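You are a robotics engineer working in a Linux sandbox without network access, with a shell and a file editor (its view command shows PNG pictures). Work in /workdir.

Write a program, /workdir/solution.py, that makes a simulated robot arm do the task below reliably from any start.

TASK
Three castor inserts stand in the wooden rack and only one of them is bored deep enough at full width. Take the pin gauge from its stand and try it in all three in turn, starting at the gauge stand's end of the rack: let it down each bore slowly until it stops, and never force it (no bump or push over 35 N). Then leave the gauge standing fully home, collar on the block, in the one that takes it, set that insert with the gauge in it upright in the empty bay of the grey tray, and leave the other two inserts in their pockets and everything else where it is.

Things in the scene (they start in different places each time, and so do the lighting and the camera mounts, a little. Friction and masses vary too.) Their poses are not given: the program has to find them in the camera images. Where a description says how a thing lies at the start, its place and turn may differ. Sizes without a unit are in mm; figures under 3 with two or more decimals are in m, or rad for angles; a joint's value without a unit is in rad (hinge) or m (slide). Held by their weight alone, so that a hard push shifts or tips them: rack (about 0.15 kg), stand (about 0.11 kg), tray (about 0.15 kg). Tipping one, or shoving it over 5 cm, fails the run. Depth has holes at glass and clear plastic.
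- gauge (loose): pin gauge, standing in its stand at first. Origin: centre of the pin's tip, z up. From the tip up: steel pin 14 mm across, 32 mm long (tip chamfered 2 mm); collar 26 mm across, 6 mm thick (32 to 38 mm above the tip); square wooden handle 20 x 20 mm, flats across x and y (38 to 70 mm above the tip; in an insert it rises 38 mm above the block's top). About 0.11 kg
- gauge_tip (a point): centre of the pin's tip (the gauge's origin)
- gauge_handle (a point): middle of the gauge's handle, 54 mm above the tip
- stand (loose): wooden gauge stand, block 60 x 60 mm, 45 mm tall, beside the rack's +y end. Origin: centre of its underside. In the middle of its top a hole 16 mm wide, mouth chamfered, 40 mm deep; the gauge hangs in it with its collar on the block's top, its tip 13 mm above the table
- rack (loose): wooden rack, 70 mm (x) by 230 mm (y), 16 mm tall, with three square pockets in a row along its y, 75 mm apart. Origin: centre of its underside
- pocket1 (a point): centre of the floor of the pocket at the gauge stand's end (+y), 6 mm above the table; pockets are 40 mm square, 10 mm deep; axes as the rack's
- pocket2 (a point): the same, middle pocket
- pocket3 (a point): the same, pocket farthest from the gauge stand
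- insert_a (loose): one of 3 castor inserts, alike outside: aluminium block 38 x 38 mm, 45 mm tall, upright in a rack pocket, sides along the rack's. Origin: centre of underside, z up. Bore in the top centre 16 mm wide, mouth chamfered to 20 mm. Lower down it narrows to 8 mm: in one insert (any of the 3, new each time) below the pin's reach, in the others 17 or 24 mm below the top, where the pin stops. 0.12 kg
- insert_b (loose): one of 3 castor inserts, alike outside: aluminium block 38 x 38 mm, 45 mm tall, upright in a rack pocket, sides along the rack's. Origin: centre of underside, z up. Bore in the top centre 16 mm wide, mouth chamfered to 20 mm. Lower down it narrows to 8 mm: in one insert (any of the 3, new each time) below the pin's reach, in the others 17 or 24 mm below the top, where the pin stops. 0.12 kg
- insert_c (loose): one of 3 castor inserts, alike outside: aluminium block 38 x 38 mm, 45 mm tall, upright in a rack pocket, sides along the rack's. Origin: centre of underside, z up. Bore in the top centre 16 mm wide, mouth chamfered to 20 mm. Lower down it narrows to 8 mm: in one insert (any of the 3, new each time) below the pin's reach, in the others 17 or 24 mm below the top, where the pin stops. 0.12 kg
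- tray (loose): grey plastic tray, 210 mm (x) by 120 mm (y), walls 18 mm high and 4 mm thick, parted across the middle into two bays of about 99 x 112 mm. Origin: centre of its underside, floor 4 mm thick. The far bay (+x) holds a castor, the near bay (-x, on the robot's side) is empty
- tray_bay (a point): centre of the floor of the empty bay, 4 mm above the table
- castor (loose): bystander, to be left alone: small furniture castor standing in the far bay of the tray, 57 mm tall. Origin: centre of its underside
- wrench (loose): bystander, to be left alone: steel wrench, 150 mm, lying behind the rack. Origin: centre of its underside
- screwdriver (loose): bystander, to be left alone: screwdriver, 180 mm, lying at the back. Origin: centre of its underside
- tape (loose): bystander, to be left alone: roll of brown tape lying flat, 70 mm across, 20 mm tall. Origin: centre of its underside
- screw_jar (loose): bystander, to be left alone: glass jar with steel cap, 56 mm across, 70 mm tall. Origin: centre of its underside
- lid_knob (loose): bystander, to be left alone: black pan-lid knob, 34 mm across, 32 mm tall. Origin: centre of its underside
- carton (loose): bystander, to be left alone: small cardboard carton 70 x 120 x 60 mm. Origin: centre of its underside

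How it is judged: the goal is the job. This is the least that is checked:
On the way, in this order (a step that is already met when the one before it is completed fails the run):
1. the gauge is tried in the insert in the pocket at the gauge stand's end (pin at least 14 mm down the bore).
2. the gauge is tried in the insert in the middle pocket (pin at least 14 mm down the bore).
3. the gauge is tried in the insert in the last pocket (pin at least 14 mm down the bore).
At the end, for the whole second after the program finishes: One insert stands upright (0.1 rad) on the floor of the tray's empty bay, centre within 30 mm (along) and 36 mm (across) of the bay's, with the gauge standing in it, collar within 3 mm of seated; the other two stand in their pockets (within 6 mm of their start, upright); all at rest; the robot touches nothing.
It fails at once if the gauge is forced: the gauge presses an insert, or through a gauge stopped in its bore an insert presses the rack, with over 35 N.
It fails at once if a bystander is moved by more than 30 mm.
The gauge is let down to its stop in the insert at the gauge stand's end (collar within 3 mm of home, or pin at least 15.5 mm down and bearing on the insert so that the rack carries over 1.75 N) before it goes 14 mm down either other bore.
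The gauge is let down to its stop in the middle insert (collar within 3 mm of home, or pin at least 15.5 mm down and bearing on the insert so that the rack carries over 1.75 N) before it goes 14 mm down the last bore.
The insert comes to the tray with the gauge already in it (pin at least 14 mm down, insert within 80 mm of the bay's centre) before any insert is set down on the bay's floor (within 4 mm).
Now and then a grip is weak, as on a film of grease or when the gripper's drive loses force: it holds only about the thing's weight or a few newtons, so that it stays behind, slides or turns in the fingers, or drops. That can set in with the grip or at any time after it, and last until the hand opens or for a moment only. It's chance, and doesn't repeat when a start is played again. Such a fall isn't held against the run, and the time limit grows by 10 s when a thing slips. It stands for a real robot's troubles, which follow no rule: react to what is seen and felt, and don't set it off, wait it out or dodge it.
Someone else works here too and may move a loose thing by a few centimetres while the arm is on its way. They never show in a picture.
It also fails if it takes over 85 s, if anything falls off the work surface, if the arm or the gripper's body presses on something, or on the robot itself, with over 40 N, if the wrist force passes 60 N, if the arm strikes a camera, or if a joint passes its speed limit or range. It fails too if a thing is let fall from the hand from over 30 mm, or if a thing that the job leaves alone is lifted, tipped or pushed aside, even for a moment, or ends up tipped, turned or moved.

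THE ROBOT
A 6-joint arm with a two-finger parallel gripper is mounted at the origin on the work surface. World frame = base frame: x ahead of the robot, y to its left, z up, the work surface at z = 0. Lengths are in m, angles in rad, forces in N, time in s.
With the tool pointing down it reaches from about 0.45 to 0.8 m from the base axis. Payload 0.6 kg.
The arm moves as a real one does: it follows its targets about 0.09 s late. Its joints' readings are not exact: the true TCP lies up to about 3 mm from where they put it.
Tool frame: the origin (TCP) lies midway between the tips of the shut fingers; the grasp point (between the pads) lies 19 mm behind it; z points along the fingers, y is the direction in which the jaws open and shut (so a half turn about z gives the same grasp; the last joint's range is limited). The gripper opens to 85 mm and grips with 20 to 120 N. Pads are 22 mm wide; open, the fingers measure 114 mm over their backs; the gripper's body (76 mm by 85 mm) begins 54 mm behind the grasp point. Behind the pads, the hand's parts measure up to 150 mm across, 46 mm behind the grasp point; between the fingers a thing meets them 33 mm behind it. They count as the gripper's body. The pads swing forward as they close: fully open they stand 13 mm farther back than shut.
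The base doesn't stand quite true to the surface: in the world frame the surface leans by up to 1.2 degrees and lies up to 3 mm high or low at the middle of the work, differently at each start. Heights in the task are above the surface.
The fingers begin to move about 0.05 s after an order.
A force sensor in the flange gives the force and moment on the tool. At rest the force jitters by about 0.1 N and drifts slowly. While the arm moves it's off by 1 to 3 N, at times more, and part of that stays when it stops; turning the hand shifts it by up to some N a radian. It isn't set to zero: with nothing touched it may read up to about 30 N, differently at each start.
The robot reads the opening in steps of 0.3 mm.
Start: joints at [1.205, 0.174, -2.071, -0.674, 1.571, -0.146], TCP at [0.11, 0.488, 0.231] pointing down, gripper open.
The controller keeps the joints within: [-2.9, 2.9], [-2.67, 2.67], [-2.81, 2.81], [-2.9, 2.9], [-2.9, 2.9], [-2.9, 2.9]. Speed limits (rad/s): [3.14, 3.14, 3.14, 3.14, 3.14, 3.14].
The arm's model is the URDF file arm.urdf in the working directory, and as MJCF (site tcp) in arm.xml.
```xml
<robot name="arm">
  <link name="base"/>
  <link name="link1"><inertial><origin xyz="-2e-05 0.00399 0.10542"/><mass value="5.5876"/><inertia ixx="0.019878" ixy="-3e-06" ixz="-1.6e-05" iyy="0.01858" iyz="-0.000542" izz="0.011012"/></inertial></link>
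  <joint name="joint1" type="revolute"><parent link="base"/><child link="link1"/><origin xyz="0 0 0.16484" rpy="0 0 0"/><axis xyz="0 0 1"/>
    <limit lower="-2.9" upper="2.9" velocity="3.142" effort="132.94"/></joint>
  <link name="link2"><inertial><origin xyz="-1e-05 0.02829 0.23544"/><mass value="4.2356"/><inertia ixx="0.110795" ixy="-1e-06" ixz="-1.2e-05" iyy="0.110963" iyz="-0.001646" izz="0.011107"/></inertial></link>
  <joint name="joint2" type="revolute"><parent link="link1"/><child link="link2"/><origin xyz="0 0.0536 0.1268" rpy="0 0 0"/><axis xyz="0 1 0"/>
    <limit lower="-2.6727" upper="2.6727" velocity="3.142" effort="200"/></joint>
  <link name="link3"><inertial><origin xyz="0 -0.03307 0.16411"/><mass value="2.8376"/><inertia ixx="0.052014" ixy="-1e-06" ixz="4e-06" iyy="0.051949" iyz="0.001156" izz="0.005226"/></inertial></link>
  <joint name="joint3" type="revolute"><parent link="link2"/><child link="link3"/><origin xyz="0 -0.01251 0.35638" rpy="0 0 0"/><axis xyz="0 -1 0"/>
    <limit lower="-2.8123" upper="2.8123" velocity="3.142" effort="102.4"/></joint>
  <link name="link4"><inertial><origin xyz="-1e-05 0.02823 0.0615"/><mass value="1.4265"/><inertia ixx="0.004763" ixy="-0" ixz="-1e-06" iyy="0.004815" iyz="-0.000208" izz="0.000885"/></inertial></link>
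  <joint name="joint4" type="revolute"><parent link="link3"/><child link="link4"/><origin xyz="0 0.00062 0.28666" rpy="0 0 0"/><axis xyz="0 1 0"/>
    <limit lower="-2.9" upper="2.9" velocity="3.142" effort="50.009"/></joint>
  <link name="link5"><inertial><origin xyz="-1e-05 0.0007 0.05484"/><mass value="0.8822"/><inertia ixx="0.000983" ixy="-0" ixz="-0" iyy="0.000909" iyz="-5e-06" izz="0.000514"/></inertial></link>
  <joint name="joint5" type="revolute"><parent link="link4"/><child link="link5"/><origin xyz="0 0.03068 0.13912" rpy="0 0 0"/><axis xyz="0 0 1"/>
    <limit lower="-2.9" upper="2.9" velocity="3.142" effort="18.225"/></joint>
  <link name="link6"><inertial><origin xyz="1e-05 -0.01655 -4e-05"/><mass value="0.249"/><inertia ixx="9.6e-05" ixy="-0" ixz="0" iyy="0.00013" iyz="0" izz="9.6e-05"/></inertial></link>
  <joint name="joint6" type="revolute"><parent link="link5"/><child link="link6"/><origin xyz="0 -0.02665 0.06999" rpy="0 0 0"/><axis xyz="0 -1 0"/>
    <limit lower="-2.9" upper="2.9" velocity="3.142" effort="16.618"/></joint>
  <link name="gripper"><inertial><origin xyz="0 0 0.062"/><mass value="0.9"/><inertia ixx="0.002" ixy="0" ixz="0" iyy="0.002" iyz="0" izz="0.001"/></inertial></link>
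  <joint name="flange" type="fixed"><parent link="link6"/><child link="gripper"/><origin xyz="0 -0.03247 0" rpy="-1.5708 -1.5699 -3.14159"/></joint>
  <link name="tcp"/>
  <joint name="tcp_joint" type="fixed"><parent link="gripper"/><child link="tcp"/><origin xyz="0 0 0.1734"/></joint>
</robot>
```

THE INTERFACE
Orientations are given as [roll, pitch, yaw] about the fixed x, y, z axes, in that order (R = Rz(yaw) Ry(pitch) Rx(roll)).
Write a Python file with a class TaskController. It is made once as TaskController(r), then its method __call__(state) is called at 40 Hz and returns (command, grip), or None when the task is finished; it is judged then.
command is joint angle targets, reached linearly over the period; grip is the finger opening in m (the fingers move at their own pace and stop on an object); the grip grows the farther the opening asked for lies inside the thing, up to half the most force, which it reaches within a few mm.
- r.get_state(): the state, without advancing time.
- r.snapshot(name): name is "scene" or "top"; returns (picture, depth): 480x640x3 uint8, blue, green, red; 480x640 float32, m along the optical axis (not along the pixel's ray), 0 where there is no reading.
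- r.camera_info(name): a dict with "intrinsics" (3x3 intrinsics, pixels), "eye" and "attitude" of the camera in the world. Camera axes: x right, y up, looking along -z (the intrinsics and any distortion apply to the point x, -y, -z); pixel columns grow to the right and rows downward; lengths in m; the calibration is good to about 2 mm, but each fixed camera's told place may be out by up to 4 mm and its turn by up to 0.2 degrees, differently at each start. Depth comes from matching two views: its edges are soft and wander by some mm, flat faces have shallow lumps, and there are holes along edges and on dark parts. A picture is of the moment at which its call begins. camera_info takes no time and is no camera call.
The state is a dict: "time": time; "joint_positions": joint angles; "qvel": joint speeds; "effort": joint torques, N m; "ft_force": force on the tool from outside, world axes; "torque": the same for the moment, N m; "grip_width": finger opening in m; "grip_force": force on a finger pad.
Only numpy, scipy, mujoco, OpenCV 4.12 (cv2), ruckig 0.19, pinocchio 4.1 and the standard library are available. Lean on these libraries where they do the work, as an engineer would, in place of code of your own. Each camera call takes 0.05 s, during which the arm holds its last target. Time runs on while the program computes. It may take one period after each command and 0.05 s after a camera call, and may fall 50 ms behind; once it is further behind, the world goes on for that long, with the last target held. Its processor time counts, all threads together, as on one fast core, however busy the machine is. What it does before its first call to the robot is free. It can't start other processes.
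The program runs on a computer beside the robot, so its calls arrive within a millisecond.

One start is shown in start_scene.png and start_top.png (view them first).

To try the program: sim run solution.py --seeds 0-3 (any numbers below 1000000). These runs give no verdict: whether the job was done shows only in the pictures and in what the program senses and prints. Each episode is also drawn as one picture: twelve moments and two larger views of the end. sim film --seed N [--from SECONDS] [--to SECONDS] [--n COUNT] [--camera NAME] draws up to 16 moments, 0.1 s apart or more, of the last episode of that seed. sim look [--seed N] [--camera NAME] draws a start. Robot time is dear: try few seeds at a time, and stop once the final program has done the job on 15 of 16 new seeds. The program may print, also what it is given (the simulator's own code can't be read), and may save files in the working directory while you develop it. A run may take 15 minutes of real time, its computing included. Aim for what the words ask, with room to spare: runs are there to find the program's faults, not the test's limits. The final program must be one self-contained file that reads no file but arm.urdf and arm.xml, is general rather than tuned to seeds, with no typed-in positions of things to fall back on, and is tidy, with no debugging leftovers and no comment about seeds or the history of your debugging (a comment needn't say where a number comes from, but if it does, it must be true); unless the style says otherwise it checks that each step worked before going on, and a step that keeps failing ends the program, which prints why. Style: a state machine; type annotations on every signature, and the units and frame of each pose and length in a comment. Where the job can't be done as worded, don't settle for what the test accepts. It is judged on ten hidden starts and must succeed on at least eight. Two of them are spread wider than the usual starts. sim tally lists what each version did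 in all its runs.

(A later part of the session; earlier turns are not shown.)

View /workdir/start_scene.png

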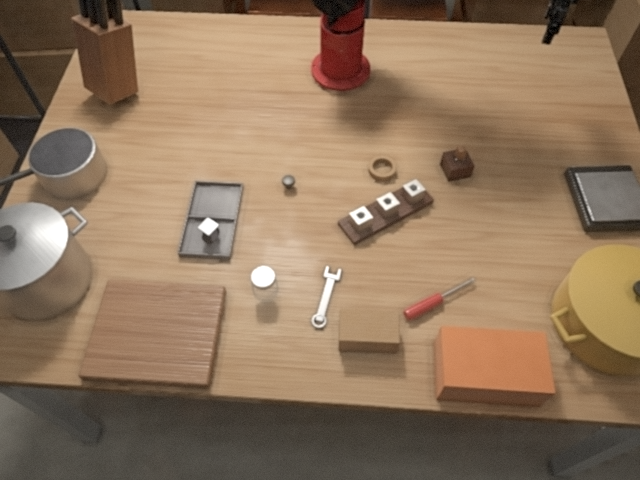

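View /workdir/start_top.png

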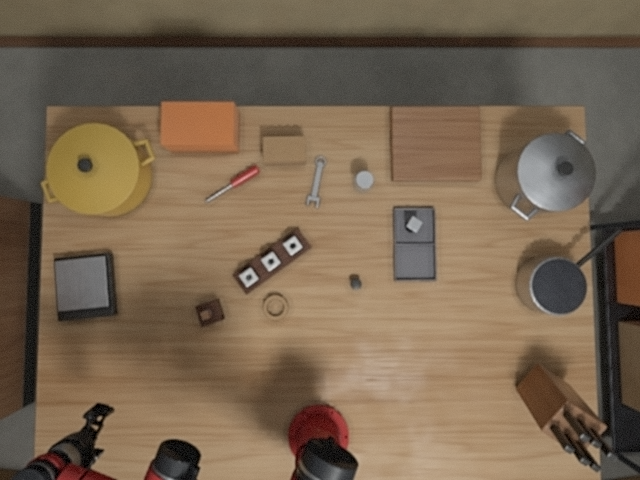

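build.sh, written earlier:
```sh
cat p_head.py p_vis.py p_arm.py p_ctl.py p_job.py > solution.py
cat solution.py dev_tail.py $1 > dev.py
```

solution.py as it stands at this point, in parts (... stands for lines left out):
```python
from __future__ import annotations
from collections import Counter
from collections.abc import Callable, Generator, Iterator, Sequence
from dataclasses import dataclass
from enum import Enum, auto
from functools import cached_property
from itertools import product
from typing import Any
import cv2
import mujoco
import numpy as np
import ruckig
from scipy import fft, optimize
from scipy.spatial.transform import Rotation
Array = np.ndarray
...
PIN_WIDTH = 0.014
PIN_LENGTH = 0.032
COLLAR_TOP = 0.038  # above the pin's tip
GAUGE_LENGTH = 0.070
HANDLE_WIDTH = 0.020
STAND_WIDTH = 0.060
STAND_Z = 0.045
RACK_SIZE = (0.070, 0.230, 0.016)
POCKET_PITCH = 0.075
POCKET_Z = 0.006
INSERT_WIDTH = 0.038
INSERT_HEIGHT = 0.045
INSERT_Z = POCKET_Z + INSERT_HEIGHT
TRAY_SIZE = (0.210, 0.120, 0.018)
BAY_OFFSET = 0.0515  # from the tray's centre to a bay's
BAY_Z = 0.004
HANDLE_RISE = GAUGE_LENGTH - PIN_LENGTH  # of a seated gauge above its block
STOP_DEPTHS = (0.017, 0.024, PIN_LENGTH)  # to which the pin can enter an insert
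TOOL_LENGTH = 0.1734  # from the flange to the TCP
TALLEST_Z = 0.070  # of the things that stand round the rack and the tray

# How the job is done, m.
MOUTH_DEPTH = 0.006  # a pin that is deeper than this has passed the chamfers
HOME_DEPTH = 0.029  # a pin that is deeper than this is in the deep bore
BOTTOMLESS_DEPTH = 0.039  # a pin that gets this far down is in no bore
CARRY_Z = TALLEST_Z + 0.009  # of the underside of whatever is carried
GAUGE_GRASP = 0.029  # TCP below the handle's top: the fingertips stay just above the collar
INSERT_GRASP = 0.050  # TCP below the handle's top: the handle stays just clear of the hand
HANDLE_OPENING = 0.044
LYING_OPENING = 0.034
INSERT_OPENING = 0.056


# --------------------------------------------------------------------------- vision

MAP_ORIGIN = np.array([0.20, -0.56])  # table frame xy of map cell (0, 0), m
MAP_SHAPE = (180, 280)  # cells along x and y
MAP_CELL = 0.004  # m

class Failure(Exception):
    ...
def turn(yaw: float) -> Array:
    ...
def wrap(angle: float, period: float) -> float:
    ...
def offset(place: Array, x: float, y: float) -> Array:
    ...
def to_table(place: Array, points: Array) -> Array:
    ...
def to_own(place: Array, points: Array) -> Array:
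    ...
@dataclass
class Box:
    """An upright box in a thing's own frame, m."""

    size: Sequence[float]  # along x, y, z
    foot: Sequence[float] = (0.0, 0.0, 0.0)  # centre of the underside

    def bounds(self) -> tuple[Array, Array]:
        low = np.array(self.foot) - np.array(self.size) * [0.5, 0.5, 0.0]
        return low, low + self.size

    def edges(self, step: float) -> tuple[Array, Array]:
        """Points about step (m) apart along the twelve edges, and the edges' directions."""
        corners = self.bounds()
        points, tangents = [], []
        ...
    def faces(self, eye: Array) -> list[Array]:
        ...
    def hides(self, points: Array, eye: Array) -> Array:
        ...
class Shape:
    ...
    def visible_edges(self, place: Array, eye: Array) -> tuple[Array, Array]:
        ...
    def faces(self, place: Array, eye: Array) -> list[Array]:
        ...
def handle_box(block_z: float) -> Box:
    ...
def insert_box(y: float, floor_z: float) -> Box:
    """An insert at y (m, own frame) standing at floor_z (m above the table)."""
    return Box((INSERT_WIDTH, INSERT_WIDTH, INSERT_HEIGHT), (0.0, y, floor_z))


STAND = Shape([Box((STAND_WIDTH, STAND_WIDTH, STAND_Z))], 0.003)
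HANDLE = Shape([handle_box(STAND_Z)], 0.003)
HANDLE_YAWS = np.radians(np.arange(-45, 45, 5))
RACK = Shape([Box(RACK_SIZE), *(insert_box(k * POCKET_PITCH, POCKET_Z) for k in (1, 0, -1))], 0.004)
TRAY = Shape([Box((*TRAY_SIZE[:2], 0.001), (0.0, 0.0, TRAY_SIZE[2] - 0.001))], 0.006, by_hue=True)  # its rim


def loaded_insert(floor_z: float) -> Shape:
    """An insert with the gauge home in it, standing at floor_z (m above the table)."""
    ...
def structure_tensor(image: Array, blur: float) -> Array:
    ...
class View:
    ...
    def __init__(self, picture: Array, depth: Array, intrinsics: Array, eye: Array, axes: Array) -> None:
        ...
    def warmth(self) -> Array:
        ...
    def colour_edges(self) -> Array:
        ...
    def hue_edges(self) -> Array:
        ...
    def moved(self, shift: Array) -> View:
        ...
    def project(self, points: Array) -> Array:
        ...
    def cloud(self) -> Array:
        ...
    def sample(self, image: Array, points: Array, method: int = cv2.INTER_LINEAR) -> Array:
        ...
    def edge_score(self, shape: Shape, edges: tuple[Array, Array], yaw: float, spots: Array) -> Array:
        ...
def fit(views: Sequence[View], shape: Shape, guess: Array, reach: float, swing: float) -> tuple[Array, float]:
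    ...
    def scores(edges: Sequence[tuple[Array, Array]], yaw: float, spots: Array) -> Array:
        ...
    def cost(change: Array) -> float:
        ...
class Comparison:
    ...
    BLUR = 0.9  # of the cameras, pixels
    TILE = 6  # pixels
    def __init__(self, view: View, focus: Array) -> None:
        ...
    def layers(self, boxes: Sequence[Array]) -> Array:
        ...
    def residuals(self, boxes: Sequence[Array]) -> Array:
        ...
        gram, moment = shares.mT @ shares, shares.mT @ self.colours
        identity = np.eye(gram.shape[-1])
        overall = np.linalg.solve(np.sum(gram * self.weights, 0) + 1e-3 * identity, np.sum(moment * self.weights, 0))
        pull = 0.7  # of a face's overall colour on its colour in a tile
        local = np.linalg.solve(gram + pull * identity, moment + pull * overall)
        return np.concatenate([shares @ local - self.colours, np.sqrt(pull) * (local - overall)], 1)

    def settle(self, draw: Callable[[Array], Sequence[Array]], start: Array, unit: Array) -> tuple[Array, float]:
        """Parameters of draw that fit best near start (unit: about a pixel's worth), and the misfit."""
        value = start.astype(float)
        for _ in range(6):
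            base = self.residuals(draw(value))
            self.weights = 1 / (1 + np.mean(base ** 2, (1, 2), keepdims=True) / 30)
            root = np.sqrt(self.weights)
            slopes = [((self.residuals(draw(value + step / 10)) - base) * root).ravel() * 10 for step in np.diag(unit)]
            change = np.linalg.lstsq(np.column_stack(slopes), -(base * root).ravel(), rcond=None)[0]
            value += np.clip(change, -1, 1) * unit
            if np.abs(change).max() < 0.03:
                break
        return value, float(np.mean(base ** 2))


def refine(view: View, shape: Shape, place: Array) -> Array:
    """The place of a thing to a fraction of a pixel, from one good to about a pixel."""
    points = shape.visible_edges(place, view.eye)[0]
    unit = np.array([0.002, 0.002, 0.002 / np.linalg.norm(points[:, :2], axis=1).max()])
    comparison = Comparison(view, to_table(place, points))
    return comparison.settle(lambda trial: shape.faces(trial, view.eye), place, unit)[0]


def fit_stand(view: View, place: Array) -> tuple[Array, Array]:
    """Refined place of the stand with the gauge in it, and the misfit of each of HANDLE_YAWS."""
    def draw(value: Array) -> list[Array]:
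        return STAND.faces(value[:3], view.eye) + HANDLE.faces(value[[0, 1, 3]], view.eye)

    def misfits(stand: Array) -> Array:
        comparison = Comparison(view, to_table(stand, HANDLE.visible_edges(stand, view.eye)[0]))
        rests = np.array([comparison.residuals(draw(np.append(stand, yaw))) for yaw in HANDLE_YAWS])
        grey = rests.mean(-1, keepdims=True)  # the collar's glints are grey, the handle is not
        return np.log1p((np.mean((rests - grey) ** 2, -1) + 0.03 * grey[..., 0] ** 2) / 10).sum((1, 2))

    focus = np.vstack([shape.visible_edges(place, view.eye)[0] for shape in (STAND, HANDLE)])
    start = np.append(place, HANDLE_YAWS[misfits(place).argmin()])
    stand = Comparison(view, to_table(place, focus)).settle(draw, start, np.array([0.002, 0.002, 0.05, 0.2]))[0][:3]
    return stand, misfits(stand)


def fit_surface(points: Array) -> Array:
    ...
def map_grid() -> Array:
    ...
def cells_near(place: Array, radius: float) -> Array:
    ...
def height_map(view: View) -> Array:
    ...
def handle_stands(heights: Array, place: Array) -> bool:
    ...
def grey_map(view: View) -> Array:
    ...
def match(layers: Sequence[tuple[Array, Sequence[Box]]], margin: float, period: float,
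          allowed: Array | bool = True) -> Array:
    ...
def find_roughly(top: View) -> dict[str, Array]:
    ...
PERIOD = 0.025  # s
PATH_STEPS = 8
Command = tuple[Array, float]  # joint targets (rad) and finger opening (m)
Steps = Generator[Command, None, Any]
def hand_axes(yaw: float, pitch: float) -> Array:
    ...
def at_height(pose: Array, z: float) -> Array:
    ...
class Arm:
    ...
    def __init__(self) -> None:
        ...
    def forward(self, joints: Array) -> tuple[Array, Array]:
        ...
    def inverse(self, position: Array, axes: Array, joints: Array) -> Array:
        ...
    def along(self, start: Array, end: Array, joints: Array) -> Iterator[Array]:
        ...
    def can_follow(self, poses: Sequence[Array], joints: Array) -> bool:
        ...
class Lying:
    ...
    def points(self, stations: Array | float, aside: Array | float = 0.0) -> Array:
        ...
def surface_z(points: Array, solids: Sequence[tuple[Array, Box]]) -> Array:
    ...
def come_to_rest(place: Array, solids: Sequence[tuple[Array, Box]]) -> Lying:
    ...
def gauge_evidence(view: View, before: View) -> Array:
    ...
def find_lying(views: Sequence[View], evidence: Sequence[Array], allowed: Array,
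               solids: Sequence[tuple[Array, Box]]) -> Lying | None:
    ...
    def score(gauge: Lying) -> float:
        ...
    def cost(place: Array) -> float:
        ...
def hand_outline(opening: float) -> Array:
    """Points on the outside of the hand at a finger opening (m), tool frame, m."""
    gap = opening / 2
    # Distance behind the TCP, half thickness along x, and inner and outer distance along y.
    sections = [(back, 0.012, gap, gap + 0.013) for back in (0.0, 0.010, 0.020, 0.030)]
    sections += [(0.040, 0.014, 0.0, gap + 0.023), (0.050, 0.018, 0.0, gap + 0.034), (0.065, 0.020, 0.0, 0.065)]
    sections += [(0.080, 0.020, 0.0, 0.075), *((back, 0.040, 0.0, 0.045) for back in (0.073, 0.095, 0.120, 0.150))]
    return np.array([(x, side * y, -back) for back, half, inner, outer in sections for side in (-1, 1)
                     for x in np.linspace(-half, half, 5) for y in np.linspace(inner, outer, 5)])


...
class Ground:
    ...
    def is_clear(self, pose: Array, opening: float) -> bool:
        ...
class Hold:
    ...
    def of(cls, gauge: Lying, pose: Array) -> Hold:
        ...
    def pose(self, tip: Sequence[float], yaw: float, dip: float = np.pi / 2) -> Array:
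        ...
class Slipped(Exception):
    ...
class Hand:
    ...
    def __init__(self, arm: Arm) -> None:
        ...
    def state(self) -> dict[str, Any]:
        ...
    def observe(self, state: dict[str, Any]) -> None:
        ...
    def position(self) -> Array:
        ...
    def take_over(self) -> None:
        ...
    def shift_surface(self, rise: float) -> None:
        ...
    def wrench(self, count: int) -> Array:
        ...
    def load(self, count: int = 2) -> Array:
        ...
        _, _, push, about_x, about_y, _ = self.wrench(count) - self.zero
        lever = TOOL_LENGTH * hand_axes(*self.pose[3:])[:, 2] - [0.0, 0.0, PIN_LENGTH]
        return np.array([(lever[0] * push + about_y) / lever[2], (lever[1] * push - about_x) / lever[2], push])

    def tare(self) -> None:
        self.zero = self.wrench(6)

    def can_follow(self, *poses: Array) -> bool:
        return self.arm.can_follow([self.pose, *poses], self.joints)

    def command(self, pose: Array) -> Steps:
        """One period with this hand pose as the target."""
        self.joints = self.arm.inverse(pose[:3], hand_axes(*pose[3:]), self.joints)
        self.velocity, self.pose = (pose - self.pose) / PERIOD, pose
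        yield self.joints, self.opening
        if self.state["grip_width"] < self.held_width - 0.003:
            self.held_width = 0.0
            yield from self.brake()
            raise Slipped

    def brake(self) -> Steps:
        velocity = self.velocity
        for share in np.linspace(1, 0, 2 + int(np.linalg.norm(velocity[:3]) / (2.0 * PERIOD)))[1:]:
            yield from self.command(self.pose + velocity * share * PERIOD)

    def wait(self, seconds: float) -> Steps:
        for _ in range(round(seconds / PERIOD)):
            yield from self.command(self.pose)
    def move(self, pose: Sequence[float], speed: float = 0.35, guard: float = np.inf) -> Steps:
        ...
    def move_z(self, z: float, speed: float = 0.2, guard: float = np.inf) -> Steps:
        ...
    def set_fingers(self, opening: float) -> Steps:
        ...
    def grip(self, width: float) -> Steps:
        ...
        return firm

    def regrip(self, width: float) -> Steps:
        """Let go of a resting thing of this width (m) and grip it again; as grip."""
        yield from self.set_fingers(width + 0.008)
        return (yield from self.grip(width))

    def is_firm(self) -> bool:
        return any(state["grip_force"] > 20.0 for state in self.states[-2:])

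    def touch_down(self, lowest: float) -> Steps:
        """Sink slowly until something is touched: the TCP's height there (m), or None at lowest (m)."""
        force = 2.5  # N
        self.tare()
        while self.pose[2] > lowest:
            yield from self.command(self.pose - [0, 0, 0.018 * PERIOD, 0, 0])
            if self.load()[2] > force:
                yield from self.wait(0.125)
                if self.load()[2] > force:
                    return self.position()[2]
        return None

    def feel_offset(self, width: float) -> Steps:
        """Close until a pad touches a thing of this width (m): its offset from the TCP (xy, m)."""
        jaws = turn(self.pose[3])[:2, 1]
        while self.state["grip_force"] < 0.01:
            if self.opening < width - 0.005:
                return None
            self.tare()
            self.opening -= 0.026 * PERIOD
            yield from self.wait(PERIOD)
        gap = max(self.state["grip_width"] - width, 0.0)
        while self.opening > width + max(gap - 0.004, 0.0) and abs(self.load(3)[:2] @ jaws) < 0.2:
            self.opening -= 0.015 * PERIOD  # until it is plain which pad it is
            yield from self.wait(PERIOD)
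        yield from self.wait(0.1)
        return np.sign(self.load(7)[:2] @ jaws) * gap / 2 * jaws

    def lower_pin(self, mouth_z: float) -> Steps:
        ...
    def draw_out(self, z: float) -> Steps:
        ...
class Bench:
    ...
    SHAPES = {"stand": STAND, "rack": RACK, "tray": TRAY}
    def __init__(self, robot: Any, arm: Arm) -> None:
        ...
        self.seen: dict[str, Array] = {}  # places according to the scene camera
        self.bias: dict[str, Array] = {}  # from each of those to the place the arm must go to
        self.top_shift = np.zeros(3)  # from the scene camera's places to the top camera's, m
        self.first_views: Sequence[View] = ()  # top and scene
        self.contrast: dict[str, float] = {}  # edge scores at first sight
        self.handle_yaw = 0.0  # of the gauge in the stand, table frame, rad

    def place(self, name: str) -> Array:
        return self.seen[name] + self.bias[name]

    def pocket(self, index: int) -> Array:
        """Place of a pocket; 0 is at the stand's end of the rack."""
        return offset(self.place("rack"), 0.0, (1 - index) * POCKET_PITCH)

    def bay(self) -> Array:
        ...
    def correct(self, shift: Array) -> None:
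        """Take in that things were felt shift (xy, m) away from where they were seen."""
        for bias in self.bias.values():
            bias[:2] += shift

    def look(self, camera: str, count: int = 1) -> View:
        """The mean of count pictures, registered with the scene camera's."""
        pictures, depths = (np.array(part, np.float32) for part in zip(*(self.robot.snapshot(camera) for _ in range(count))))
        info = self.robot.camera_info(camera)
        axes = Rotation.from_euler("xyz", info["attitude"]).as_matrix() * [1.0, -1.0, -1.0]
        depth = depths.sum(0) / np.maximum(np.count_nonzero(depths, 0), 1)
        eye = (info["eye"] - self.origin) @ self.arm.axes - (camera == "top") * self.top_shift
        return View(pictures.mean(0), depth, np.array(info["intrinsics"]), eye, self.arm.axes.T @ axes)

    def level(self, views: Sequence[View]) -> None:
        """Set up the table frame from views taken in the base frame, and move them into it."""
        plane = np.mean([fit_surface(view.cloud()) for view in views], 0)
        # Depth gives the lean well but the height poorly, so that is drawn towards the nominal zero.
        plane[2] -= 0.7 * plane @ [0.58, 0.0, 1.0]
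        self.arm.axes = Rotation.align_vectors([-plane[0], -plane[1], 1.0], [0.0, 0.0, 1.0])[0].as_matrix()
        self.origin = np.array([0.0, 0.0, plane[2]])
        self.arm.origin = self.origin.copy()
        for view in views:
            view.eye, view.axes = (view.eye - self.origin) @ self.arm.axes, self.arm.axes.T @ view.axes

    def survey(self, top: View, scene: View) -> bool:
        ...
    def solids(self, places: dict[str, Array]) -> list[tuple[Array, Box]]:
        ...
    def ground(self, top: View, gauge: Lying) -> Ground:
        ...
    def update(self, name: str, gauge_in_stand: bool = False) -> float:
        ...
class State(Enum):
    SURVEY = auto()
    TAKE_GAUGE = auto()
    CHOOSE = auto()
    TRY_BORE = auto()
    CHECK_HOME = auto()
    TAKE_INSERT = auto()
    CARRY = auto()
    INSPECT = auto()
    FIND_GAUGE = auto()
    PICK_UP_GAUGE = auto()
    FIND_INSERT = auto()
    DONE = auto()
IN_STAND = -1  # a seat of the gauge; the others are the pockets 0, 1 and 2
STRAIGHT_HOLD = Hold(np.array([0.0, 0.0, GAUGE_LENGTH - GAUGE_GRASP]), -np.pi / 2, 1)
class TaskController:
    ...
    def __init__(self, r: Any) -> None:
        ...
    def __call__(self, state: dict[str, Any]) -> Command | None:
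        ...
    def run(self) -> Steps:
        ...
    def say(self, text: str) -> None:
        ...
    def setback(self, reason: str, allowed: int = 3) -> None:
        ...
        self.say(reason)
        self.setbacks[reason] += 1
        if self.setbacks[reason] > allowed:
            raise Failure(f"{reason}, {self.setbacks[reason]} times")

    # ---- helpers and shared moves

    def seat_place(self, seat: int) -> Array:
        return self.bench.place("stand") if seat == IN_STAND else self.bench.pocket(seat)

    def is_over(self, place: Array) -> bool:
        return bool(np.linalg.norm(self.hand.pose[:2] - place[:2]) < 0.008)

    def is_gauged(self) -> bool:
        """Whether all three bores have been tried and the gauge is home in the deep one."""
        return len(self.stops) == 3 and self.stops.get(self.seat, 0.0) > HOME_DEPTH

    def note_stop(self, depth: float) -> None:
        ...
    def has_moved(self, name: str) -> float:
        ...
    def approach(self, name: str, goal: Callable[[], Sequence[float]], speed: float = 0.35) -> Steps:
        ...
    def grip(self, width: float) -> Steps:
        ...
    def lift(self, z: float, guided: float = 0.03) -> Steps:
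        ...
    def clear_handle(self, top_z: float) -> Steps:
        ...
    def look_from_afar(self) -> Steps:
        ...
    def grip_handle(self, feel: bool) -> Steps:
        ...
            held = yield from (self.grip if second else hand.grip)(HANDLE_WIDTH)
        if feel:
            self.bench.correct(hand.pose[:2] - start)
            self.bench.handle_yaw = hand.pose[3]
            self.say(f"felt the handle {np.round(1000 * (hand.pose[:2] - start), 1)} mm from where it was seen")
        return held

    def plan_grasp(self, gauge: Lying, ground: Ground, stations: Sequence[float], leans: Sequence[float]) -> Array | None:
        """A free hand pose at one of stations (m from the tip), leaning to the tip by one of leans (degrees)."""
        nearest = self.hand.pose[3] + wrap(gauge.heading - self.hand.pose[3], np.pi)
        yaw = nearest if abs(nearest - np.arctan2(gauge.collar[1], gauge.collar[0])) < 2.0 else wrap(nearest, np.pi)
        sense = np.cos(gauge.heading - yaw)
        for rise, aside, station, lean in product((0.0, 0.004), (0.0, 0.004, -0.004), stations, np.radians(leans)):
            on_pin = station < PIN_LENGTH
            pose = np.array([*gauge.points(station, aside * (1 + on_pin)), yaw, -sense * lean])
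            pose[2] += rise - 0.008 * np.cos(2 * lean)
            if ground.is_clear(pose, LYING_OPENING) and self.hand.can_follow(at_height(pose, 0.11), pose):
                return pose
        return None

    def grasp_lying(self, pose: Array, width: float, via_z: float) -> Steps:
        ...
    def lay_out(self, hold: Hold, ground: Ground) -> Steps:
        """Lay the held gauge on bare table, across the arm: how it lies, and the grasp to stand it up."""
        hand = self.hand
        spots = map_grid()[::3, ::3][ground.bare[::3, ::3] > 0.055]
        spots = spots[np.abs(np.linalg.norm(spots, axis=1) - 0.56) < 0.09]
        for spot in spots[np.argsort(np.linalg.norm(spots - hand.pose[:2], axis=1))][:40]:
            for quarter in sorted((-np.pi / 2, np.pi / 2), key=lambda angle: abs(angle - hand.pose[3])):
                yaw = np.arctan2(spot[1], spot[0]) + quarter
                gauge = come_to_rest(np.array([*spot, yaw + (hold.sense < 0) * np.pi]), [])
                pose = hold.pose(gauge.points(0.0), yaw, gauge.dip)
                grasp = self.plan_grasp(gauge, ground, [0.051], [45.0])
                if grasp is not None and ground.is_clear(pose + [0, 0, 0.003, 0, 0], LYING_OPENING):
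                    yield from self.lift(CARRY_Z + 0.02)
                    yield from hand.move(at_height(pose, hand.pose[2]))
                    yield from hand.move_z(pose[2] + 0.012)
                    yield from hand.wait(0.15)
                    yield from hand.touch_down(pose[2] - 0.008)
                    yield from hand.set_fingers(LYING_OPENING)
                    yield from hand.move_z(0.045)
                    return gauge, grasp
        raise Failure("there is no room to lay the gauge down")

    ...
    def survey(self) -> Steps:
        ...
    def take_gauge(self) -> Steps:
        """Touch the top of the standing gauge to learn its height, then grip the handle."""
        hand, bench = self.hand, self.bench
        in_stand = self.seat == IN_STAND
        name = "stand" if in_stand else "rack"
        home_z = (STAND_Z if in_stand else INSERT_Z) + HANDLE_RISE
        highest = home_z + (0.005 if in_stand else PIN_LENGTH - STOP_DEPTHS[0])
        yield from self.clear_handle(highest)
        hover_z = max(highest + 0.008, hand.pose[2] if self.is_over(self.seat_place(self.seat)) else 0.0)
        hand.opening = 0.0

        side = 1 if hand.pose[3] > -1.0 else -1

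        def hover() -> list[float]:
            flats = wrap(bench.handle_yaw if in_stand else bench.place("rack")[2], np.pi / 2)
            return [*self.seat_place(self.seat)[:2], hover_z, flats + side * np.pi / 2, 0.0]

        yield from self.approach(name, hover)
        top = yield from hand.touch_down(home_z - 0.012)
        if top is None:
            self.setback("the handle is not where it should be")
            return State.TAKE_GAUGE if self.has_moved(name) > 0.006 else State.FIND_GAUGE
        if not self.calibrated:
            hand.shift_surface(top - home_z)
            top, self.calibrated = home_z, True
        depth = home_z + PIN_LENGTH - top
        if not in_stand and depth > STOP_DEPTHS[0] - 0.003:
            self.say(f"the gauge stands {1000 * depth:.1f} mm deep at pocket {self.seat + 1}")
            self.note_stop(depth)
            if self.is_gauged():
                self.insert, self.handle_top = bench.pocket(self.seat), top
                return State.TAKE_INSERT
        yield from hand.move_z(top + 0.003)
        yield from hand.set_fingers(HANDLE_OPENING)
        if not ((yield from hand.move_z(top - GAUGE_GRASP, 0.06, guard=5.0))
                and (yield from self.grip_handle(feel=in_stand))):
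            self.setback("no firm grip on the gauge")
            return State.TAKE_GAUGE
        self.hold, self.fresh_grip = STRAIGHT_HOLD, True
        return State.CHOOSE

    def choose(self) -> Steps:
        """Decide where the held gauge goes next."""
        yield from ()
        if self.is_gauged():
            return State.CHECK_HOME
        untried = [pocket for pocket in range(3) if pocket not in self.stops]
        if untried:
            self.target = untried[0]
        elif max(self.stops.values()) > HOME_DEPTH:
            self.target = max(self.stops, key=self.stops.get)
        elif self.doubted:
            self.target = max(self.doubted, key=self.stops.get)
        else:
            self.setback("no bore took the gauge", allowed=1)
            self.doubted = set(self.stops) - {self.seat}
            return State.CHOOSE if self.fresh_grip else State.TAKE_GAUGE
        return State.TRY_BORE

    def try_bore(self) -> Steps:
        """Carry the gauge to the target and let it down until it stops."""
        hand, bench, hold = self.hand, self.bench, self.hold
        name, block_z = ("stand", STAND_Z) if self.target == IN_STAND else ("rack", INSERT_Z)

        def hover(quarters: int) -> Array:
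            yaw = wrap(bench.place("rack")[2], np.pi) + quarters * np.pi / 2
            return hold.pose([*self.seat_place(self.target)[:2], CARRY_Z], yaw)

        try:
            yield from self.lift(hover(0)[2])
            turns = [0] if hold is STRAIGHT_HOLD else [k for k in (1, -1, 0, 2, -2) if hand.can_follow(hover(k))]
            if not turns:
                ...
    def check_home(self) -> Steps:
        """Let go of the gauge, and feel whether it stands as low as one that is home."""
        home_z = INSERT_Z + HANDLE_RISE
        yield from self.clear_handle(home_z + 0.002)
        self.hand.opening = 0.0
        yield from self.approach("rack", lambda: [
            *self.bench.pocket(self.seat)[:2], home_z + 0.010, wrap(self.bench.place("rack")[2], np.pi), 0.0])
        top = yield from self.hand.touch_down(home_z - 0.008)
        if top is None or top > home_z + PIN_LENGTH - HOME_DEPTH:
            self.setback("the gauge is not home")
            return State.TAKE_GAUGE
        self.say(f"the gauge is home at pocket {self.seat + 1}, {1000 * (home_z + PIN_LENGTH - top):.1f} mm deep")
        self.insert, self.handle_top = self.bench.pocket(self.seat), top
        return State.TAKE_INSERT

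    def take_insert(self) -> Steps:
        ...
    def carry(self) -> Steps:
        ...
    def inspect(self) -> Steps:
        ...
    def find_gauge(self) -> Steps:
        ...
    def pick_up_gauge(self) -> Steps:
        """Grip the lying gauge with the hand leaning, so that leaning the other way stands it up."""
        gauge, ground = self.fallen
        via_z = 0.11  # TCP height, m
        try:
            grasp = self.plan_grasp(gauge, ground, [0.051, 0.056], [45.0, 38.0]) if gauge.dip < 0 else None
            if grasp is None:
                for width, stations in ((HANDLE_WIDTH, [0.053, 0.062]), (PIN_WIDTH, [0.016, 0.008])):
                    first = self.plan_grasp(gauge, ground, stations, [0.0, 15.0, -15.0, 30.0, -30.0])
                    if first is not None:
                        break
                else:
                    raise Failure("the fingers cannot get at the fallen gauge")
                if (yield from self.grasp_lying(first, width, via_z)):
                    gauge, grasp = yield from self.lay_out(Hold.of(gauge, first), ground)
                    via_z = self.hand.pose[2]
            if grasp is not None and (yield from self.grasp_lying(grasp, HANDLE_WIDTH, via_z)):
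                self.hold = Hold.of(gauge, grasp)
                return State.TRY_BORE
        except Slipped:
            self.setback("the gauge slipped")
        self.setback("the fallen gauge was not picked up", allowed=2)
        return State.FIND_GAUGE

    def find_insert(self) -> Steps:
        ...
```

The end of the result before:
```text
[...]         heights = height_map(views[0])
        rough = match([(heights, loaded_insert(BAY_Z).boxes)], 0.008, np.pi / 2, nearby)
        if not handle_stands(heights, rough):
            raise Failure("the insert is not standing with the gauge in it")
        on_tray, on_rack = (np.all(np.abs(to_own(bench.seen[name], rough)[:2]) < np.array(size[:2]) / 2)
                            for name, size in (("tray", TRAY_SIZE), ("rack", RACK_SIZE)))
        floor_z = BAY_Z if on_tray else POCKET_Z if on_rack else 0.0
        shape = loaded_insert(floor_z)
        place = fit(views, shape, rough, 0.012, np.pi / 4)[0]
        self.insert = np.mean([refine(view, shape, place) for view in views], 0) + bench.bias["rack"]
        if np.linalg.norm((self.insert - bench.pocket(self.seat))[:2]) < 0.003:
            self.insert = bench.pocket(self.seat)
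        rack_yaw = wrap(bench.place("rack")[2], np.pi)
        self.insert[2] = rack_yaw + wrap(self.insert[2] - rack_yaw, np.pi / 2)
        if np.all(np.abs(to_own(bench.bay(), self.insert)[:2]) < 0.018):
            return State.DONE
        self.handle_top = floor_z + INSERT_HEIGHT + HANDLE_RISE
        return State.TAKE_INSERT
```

```bash
cd /workdir; python - <<'E'
def rep(s,a,b):
    assert a in s,a
    return s.replace(a,b)
s=open('p_head.py').read()
s='''"""Try a pin gauge in three inserts, and put the one that takes it into the tray.

The cameras find the stand, the rack and the tray. Touching the gauge's handle ties what they
see to the arm's own coordinates. Each bore is then felt with the force sensor, and the scene
camera checks before every contact that its target has not been moved.

Frames and units (m, rad, N and s throughout, unless said otherwise):
  base frame   the robot's world frame.
  table frame  the base frame leant and lifted so that the work surface is z = 0.
  own frame    a thing's frame: origin under its centre on the table, z up.
  tool frame   origin at the TCP, z along the fingers, y along the jaws' travel.
  place        [x, y, yaw] of an own frame in the table frame.
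  hand pose    [x, y, z, yaw, pitch] of the TCP in the table frame; see hand_axes.
  station      distance along the gauge from the pin's tip.
"""

'''+s
s=rep(s,"INSERT_OPENING = 0.056\n","INSERT_OPENING = 0.056\nPICK_UP_Z = 0.11  # TCP height from which the hand comes down on a fallen gauge\n")
s=rep(s,"# How the job is done, m.","# How the job is done, m. Openings are those of the fingers as they come down round a thing.")
open('p_head.py','w').write(s)

s=open('p_vis.py').read()
s=rep(s,"unit: Array) -> tuple[Array, float]:","unit: Array) -> Array:")
s=rep(s,"(unit: about a pixel's worth), and the misfit.","; unit is about a pixel's worth of each.".lstrip()).replace("near start ;","near start;")
s=rep(s,"return value, float(np.mean(base ** 2))","return value")
s=rep(s,"place, unit)[0]","place, unit)")
s=rep(s,"0.05, 0.2]))[0][:3]","0.05, 0.2]))[:3]")
s=rep(s,"    def bounds(self) -> tuple[Array, Array]:\n",'    def bounds(self) -> tuple[Array, Array]:\n        """The lowest and the highest corner, own frame, m."""\n')
s=rep(s,"HANDLE_YAWS = np.radians(np.arange(-45, 45, 5))","HANDLE_YAWS = np.radians(np.arange(-45, 45, 5))  # tried for the handle, table frame, rad")
open('p_vis.py','w').write(s)

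s=open('p_fall.py').read()
s=rep(s,"Points on the outside of the hand at a finger opening (m), tool frame, m.","Points (tool frame, m) that roughly outline the hand at a finger opening (m).")
s=rep(s,"along y.\n","along y, m.\n")
open('p_fall.py','w').write(s)

s=open('p_ctl.py').read()
s=rep(s,'''        force = 2.5  # N
''','')
s=rep(s,'''            if self.load()[2] > force:
                yield from self.wait(0.125)
                if self.load()[2] > force:''','''            if self.load()[2] > 2.5:
                yield from self.wait(0.125)
                if self.load()[2] > 3.3:  # a real contact builds up while the arm catches up''')
s=rep(s,'''        pictures, depths = (np.array(part, np.float32) for part in zip(*(self.robot.snapshot(camera) for _ in range(count))))
''','''        snapshots = [self.robot.snapshot(camera) for _ in range(count)]
        pictures, depths = (np.array(part, np.float32) for part in zip(*snapshots))
''')
s=rep(s,"        plane[2] -= 0.7 * plane @ [0.58, 0.0, 1.0]","        mid_reach = 0.58  # base frame x, m\n        plane[2] -= 0.7 * plane @ [mid_reach, 0.0, 1.0]")
s=rep(s,"    def place(self, name: str) -> Array:\n",'    def place(self, name: str) -> Array:\n        """Place of a thing, as the arm must go to it."""\n')
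s=rep(s,"    def brake(self) -> Steps:\n",'    def brake(self) -> Steps:\n        """Bring the target to rest at about 2 m/s^2."""\n')
s=rep(s,"    def is_firm(self) -> bool:\n",'    def is_firm(self) -> bool:\n        """Whether the pads press with the force of a sound grip."""\n')
s=rep(s,"    def can_follow(self, *poses: Array) -> bool:\n",'    def can_follow(self, *poses: Array) -> bool:\n        """Whether the arm can go safely from here through these hand poses."""\n')
s=rep(s,"its offset from the TCP (xy, m).","its offset (table frame xy, m), or None.")
s=rep(s,"shift (xy, m) away","shift (table frame xy, m) away")
open('p_ctl.py','w').write(s)

s=open('p_job.py').read()
s=rep(s,"stations: Sequence[float], leans: Sequence[float]) -> Array | None:","stations: Sequence[float],\n                   leans: Sequence[float]) -> Array | None:")
s=rep(s,"at_height(pose, 0.11)","at_height(pose, PICK_UP_Z)")
s=rep(s,"via_z = 0.11  # TCP height, m","via_z = PICK_UP_Z")
s=rep(s,"    def seat_place(self, seat: int) -> Array:\n",'    def seat_place(self, seat: int) -> Array:\n        """Place of the bore at a seat."""\n')
s=rep(s,"    def is_over(self, place: Array) -> bool:\n",'    def is_over(self, place: Array) -> bool:\n        """Whether the TCP is above a place (or above a hand pose)."""\n').replace(" (or above a hand pose)","")
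s=rep(s,"        yield from ()\n","        yield from ()  # takes no time\n")
s=rep(s,"        hand.opening = 0.0\n\n        side = 1 if hand.pose[3] > -1.0 else -1\n","        hand.opening = 0.0\n        side = 1 if hand.pose[3] > -1.0 else -1  # the nearer way to turn the jaws across\n")
s=rep(s,"        def hover() -> list[float]:\n",'        def hover() -> list[float]:\n            """Hand pose over the handle, a quarter turn from the final grip."""\n')
s=rep(s,"        def hover(quarters: int) -> Array:\n",'        def hover(quarters: int) -> Array:\n            """Hand pose with the pin over the bore, turned so many quarters from the rack\'s axes."""\n')
s=rep(s,'''                    yield from hand.touch_down(pose[2] - 0.008)
''','''                    if (yield from hand.touch_down(pose[2] - 0.012)) is None:
                        raise Failure("the table was not felt under the gauge")
''')
s=rep(s,"lambda: [\n            *self.bench.pocket","lambda: [\n            *self.bench.pocket")
open('p_job.py','w').write(s)
E
cat > inj_drop2.py <<'E'
def inject(s,st,c):
    h=s.hand;k=int(s.id,16)%2
    if s.tag=='TRY_BORE' and s.target==k and not hasattr(s,'t0'):
        a,b=s.seat_place(k-1)[:2],s.bench.pocket(k)[:2]
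        if np.linalg.norm(h.pose[:2]-a)>0.15*np.linalg.norm(b-a): s.t0=st['time'];print('INJECT',s.t0,'to',k)
    if hasattr(s,'t0') and st['time']<s.t0+.15: return c[0],.024
    return c
E
sh build.sh inj_drop2.py; python -m pyflakes solution.py 2>&1 | head; awk 'length>120' solution.py; sim run dev.py --seeds 11,12,13,14
```

```text
seed 11: ran (84.19 s, 4.12 s of it while the program computed)
  peaks (forces smoothed over 0.04 s; joint_speed as a share of its limit): {'wrist_N': 9.25, 'joint_speed': 0.64}
  printed:
    id 7e8d8c
     10.8 s  felt the handle [0.7 2.5] mm from where it was seen
    INJECT 12.3833 to 0
     12.8 s  the gauge slipped
     12.8 s  FIND_GAUGE
     15.3 s  PICK_UP_GAUGE
     37.8 s  the gauge stands 17.6 mm deep at pocket 1
     48.7 s  the pin stops 33.7 mm deep at pocket 2
     54.7 s  the pin stops 27.7 mm deep at pocket 3
     54.7 s  the gauge may have slid or turned in the fingers
     58.5 s  the gauge stands 24.9 mm deep at pocket 3
     68.8 s  the pin stops 32.5 mm deep at pocket 2
     71.3 s  the gauge is home at pocket 2, 32.6 mm deep
     82.3 s  done
    moved {'stand': [-0.3, -0.6, -0.3], 'rack': [-0.0, -0.0, -0.0], 'tray': [3.5, 2.8, 0.4]}
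seed 12: ran (74.88 s, 3.92 s of it while the program computed)
  peaks (forces smoothed over 0.04 s; joint_speed as a share of its limit): {'wrist_N': 8.33, 'joint_speed': 0.64}
  printed:
    id 65f434
     10.4 s  felt the handle [-5.2  0.5] mm from where it was seen
    INJECT 11.975 to 0
     12.4 s  the gauge slipped
     12.4 s  FIND_GAUGE
     14.9 s  PICK_UP_GAUGE
     38.6 s  the gauge stands 24.4 mm deep at pocket 1
     48.8 s  the pin stops 32.0 mm deep at pocket 2
     53.9 s  the pin stops 17.5 mm deep at pocket 3
     59.9 s  the pin stops 32.1 mm deep at pocket 2
     62.3 s  the gauge is home at pocket 2, 32.5 mm deep
     72.8 s  done
    moved {'stand': [0.1, 0.1, -0.0], 'rack': [-0.4, 0.6, -0.1], 'tray': [3.0, 2.0, 0.4]}
seed 13: ran (75.63 s, 3.71 s of it while the program computed)
  peaks (forces smoothed over 0.04 s; joint_speed as a share of its limit): {'wrist_N': 8.88, 'joint_speed': 0.64}
  printed:
    id fdd528
     10.4 s  felt the handle [-3.4 -0.4] mm from where it was seen
    INJECT 11.9 to 0
     12.3 s  the gauge slipped
     12.3 s  FIND_GAUGE
     14.6 s  PICK_UP_GAUGE
     38.4 s  the gauge stands 24.6 mm deep at pocket 1
     48.6 s  the pin stops 31.3 mm deep at pocket 2
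     53.7 s  the pin stops 17.8 mm deep at pocket 3
     59.6 s  the pin stops 31.3 mm deep at pocket 2
     61.9 s  the gauge is home at pocket 2, 32.5 mm deep
     73.7 s  done
    moved {'stand': [-0.4, 0.2, -0.6], 'rack': [-0.0, -0.1, 0.0], 'tray': [2.1, 2.9, 0.3]}
seed 14: ran (78.58 s, 4.28 s of it while the program computed)
  peaks (forces smoothed over 0.04 s; joint_speed as a share of its limit): {'wrist_N': 11.64, 'joint_speed': 0.64}
  printed:
    id 807ace
     10.5 s  felt the handle [ 0.5 -1.6] mm from where it was seen
    INJECT 12.1 to 0
     12.5 s  the gauge slipped
     12.5 s  FIND_GAUGE
     14.9 s  PICK_UP_GAUGE
     31.0 s  the gauge stands 24.2 mm deep at pocket 1
     35.6 s  the grip has gone weak
     42.8 s  the pin stops 34.8 mm deep at pocket 2
     42.8 s  the gauge may have slid or turned in the fingers
     47.0 s  the gauge stands 31.8 mm deep at pocket 2
     51.6 s  the grip has gone weak
     57.2 s  the pin stops 16.7 mm deep at pocket 3
     63.1 s  the pin stops 31.4 mm deep at pocket 2
     65.5 s  the gauge is home at pocket 2, 31.9 mm deep
     76.5 s  done
    moved {'stand': [0.2, 0.6, 0.1], 'rack': [0.1, -0.1, -0.0], 'tray': [4.3, 3.2, -0.1]}
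seed 11 drawn, picture: /workdir/pics/film_49_11.png
seed 12 drawn, picture: /workdir/pics/film_49_12.png
seed 13 drawn, picture: /workdir/pics/film_49_13.png
seed 14 drawn, picture: /workdir/pics/film_49_14.png
4 run
```

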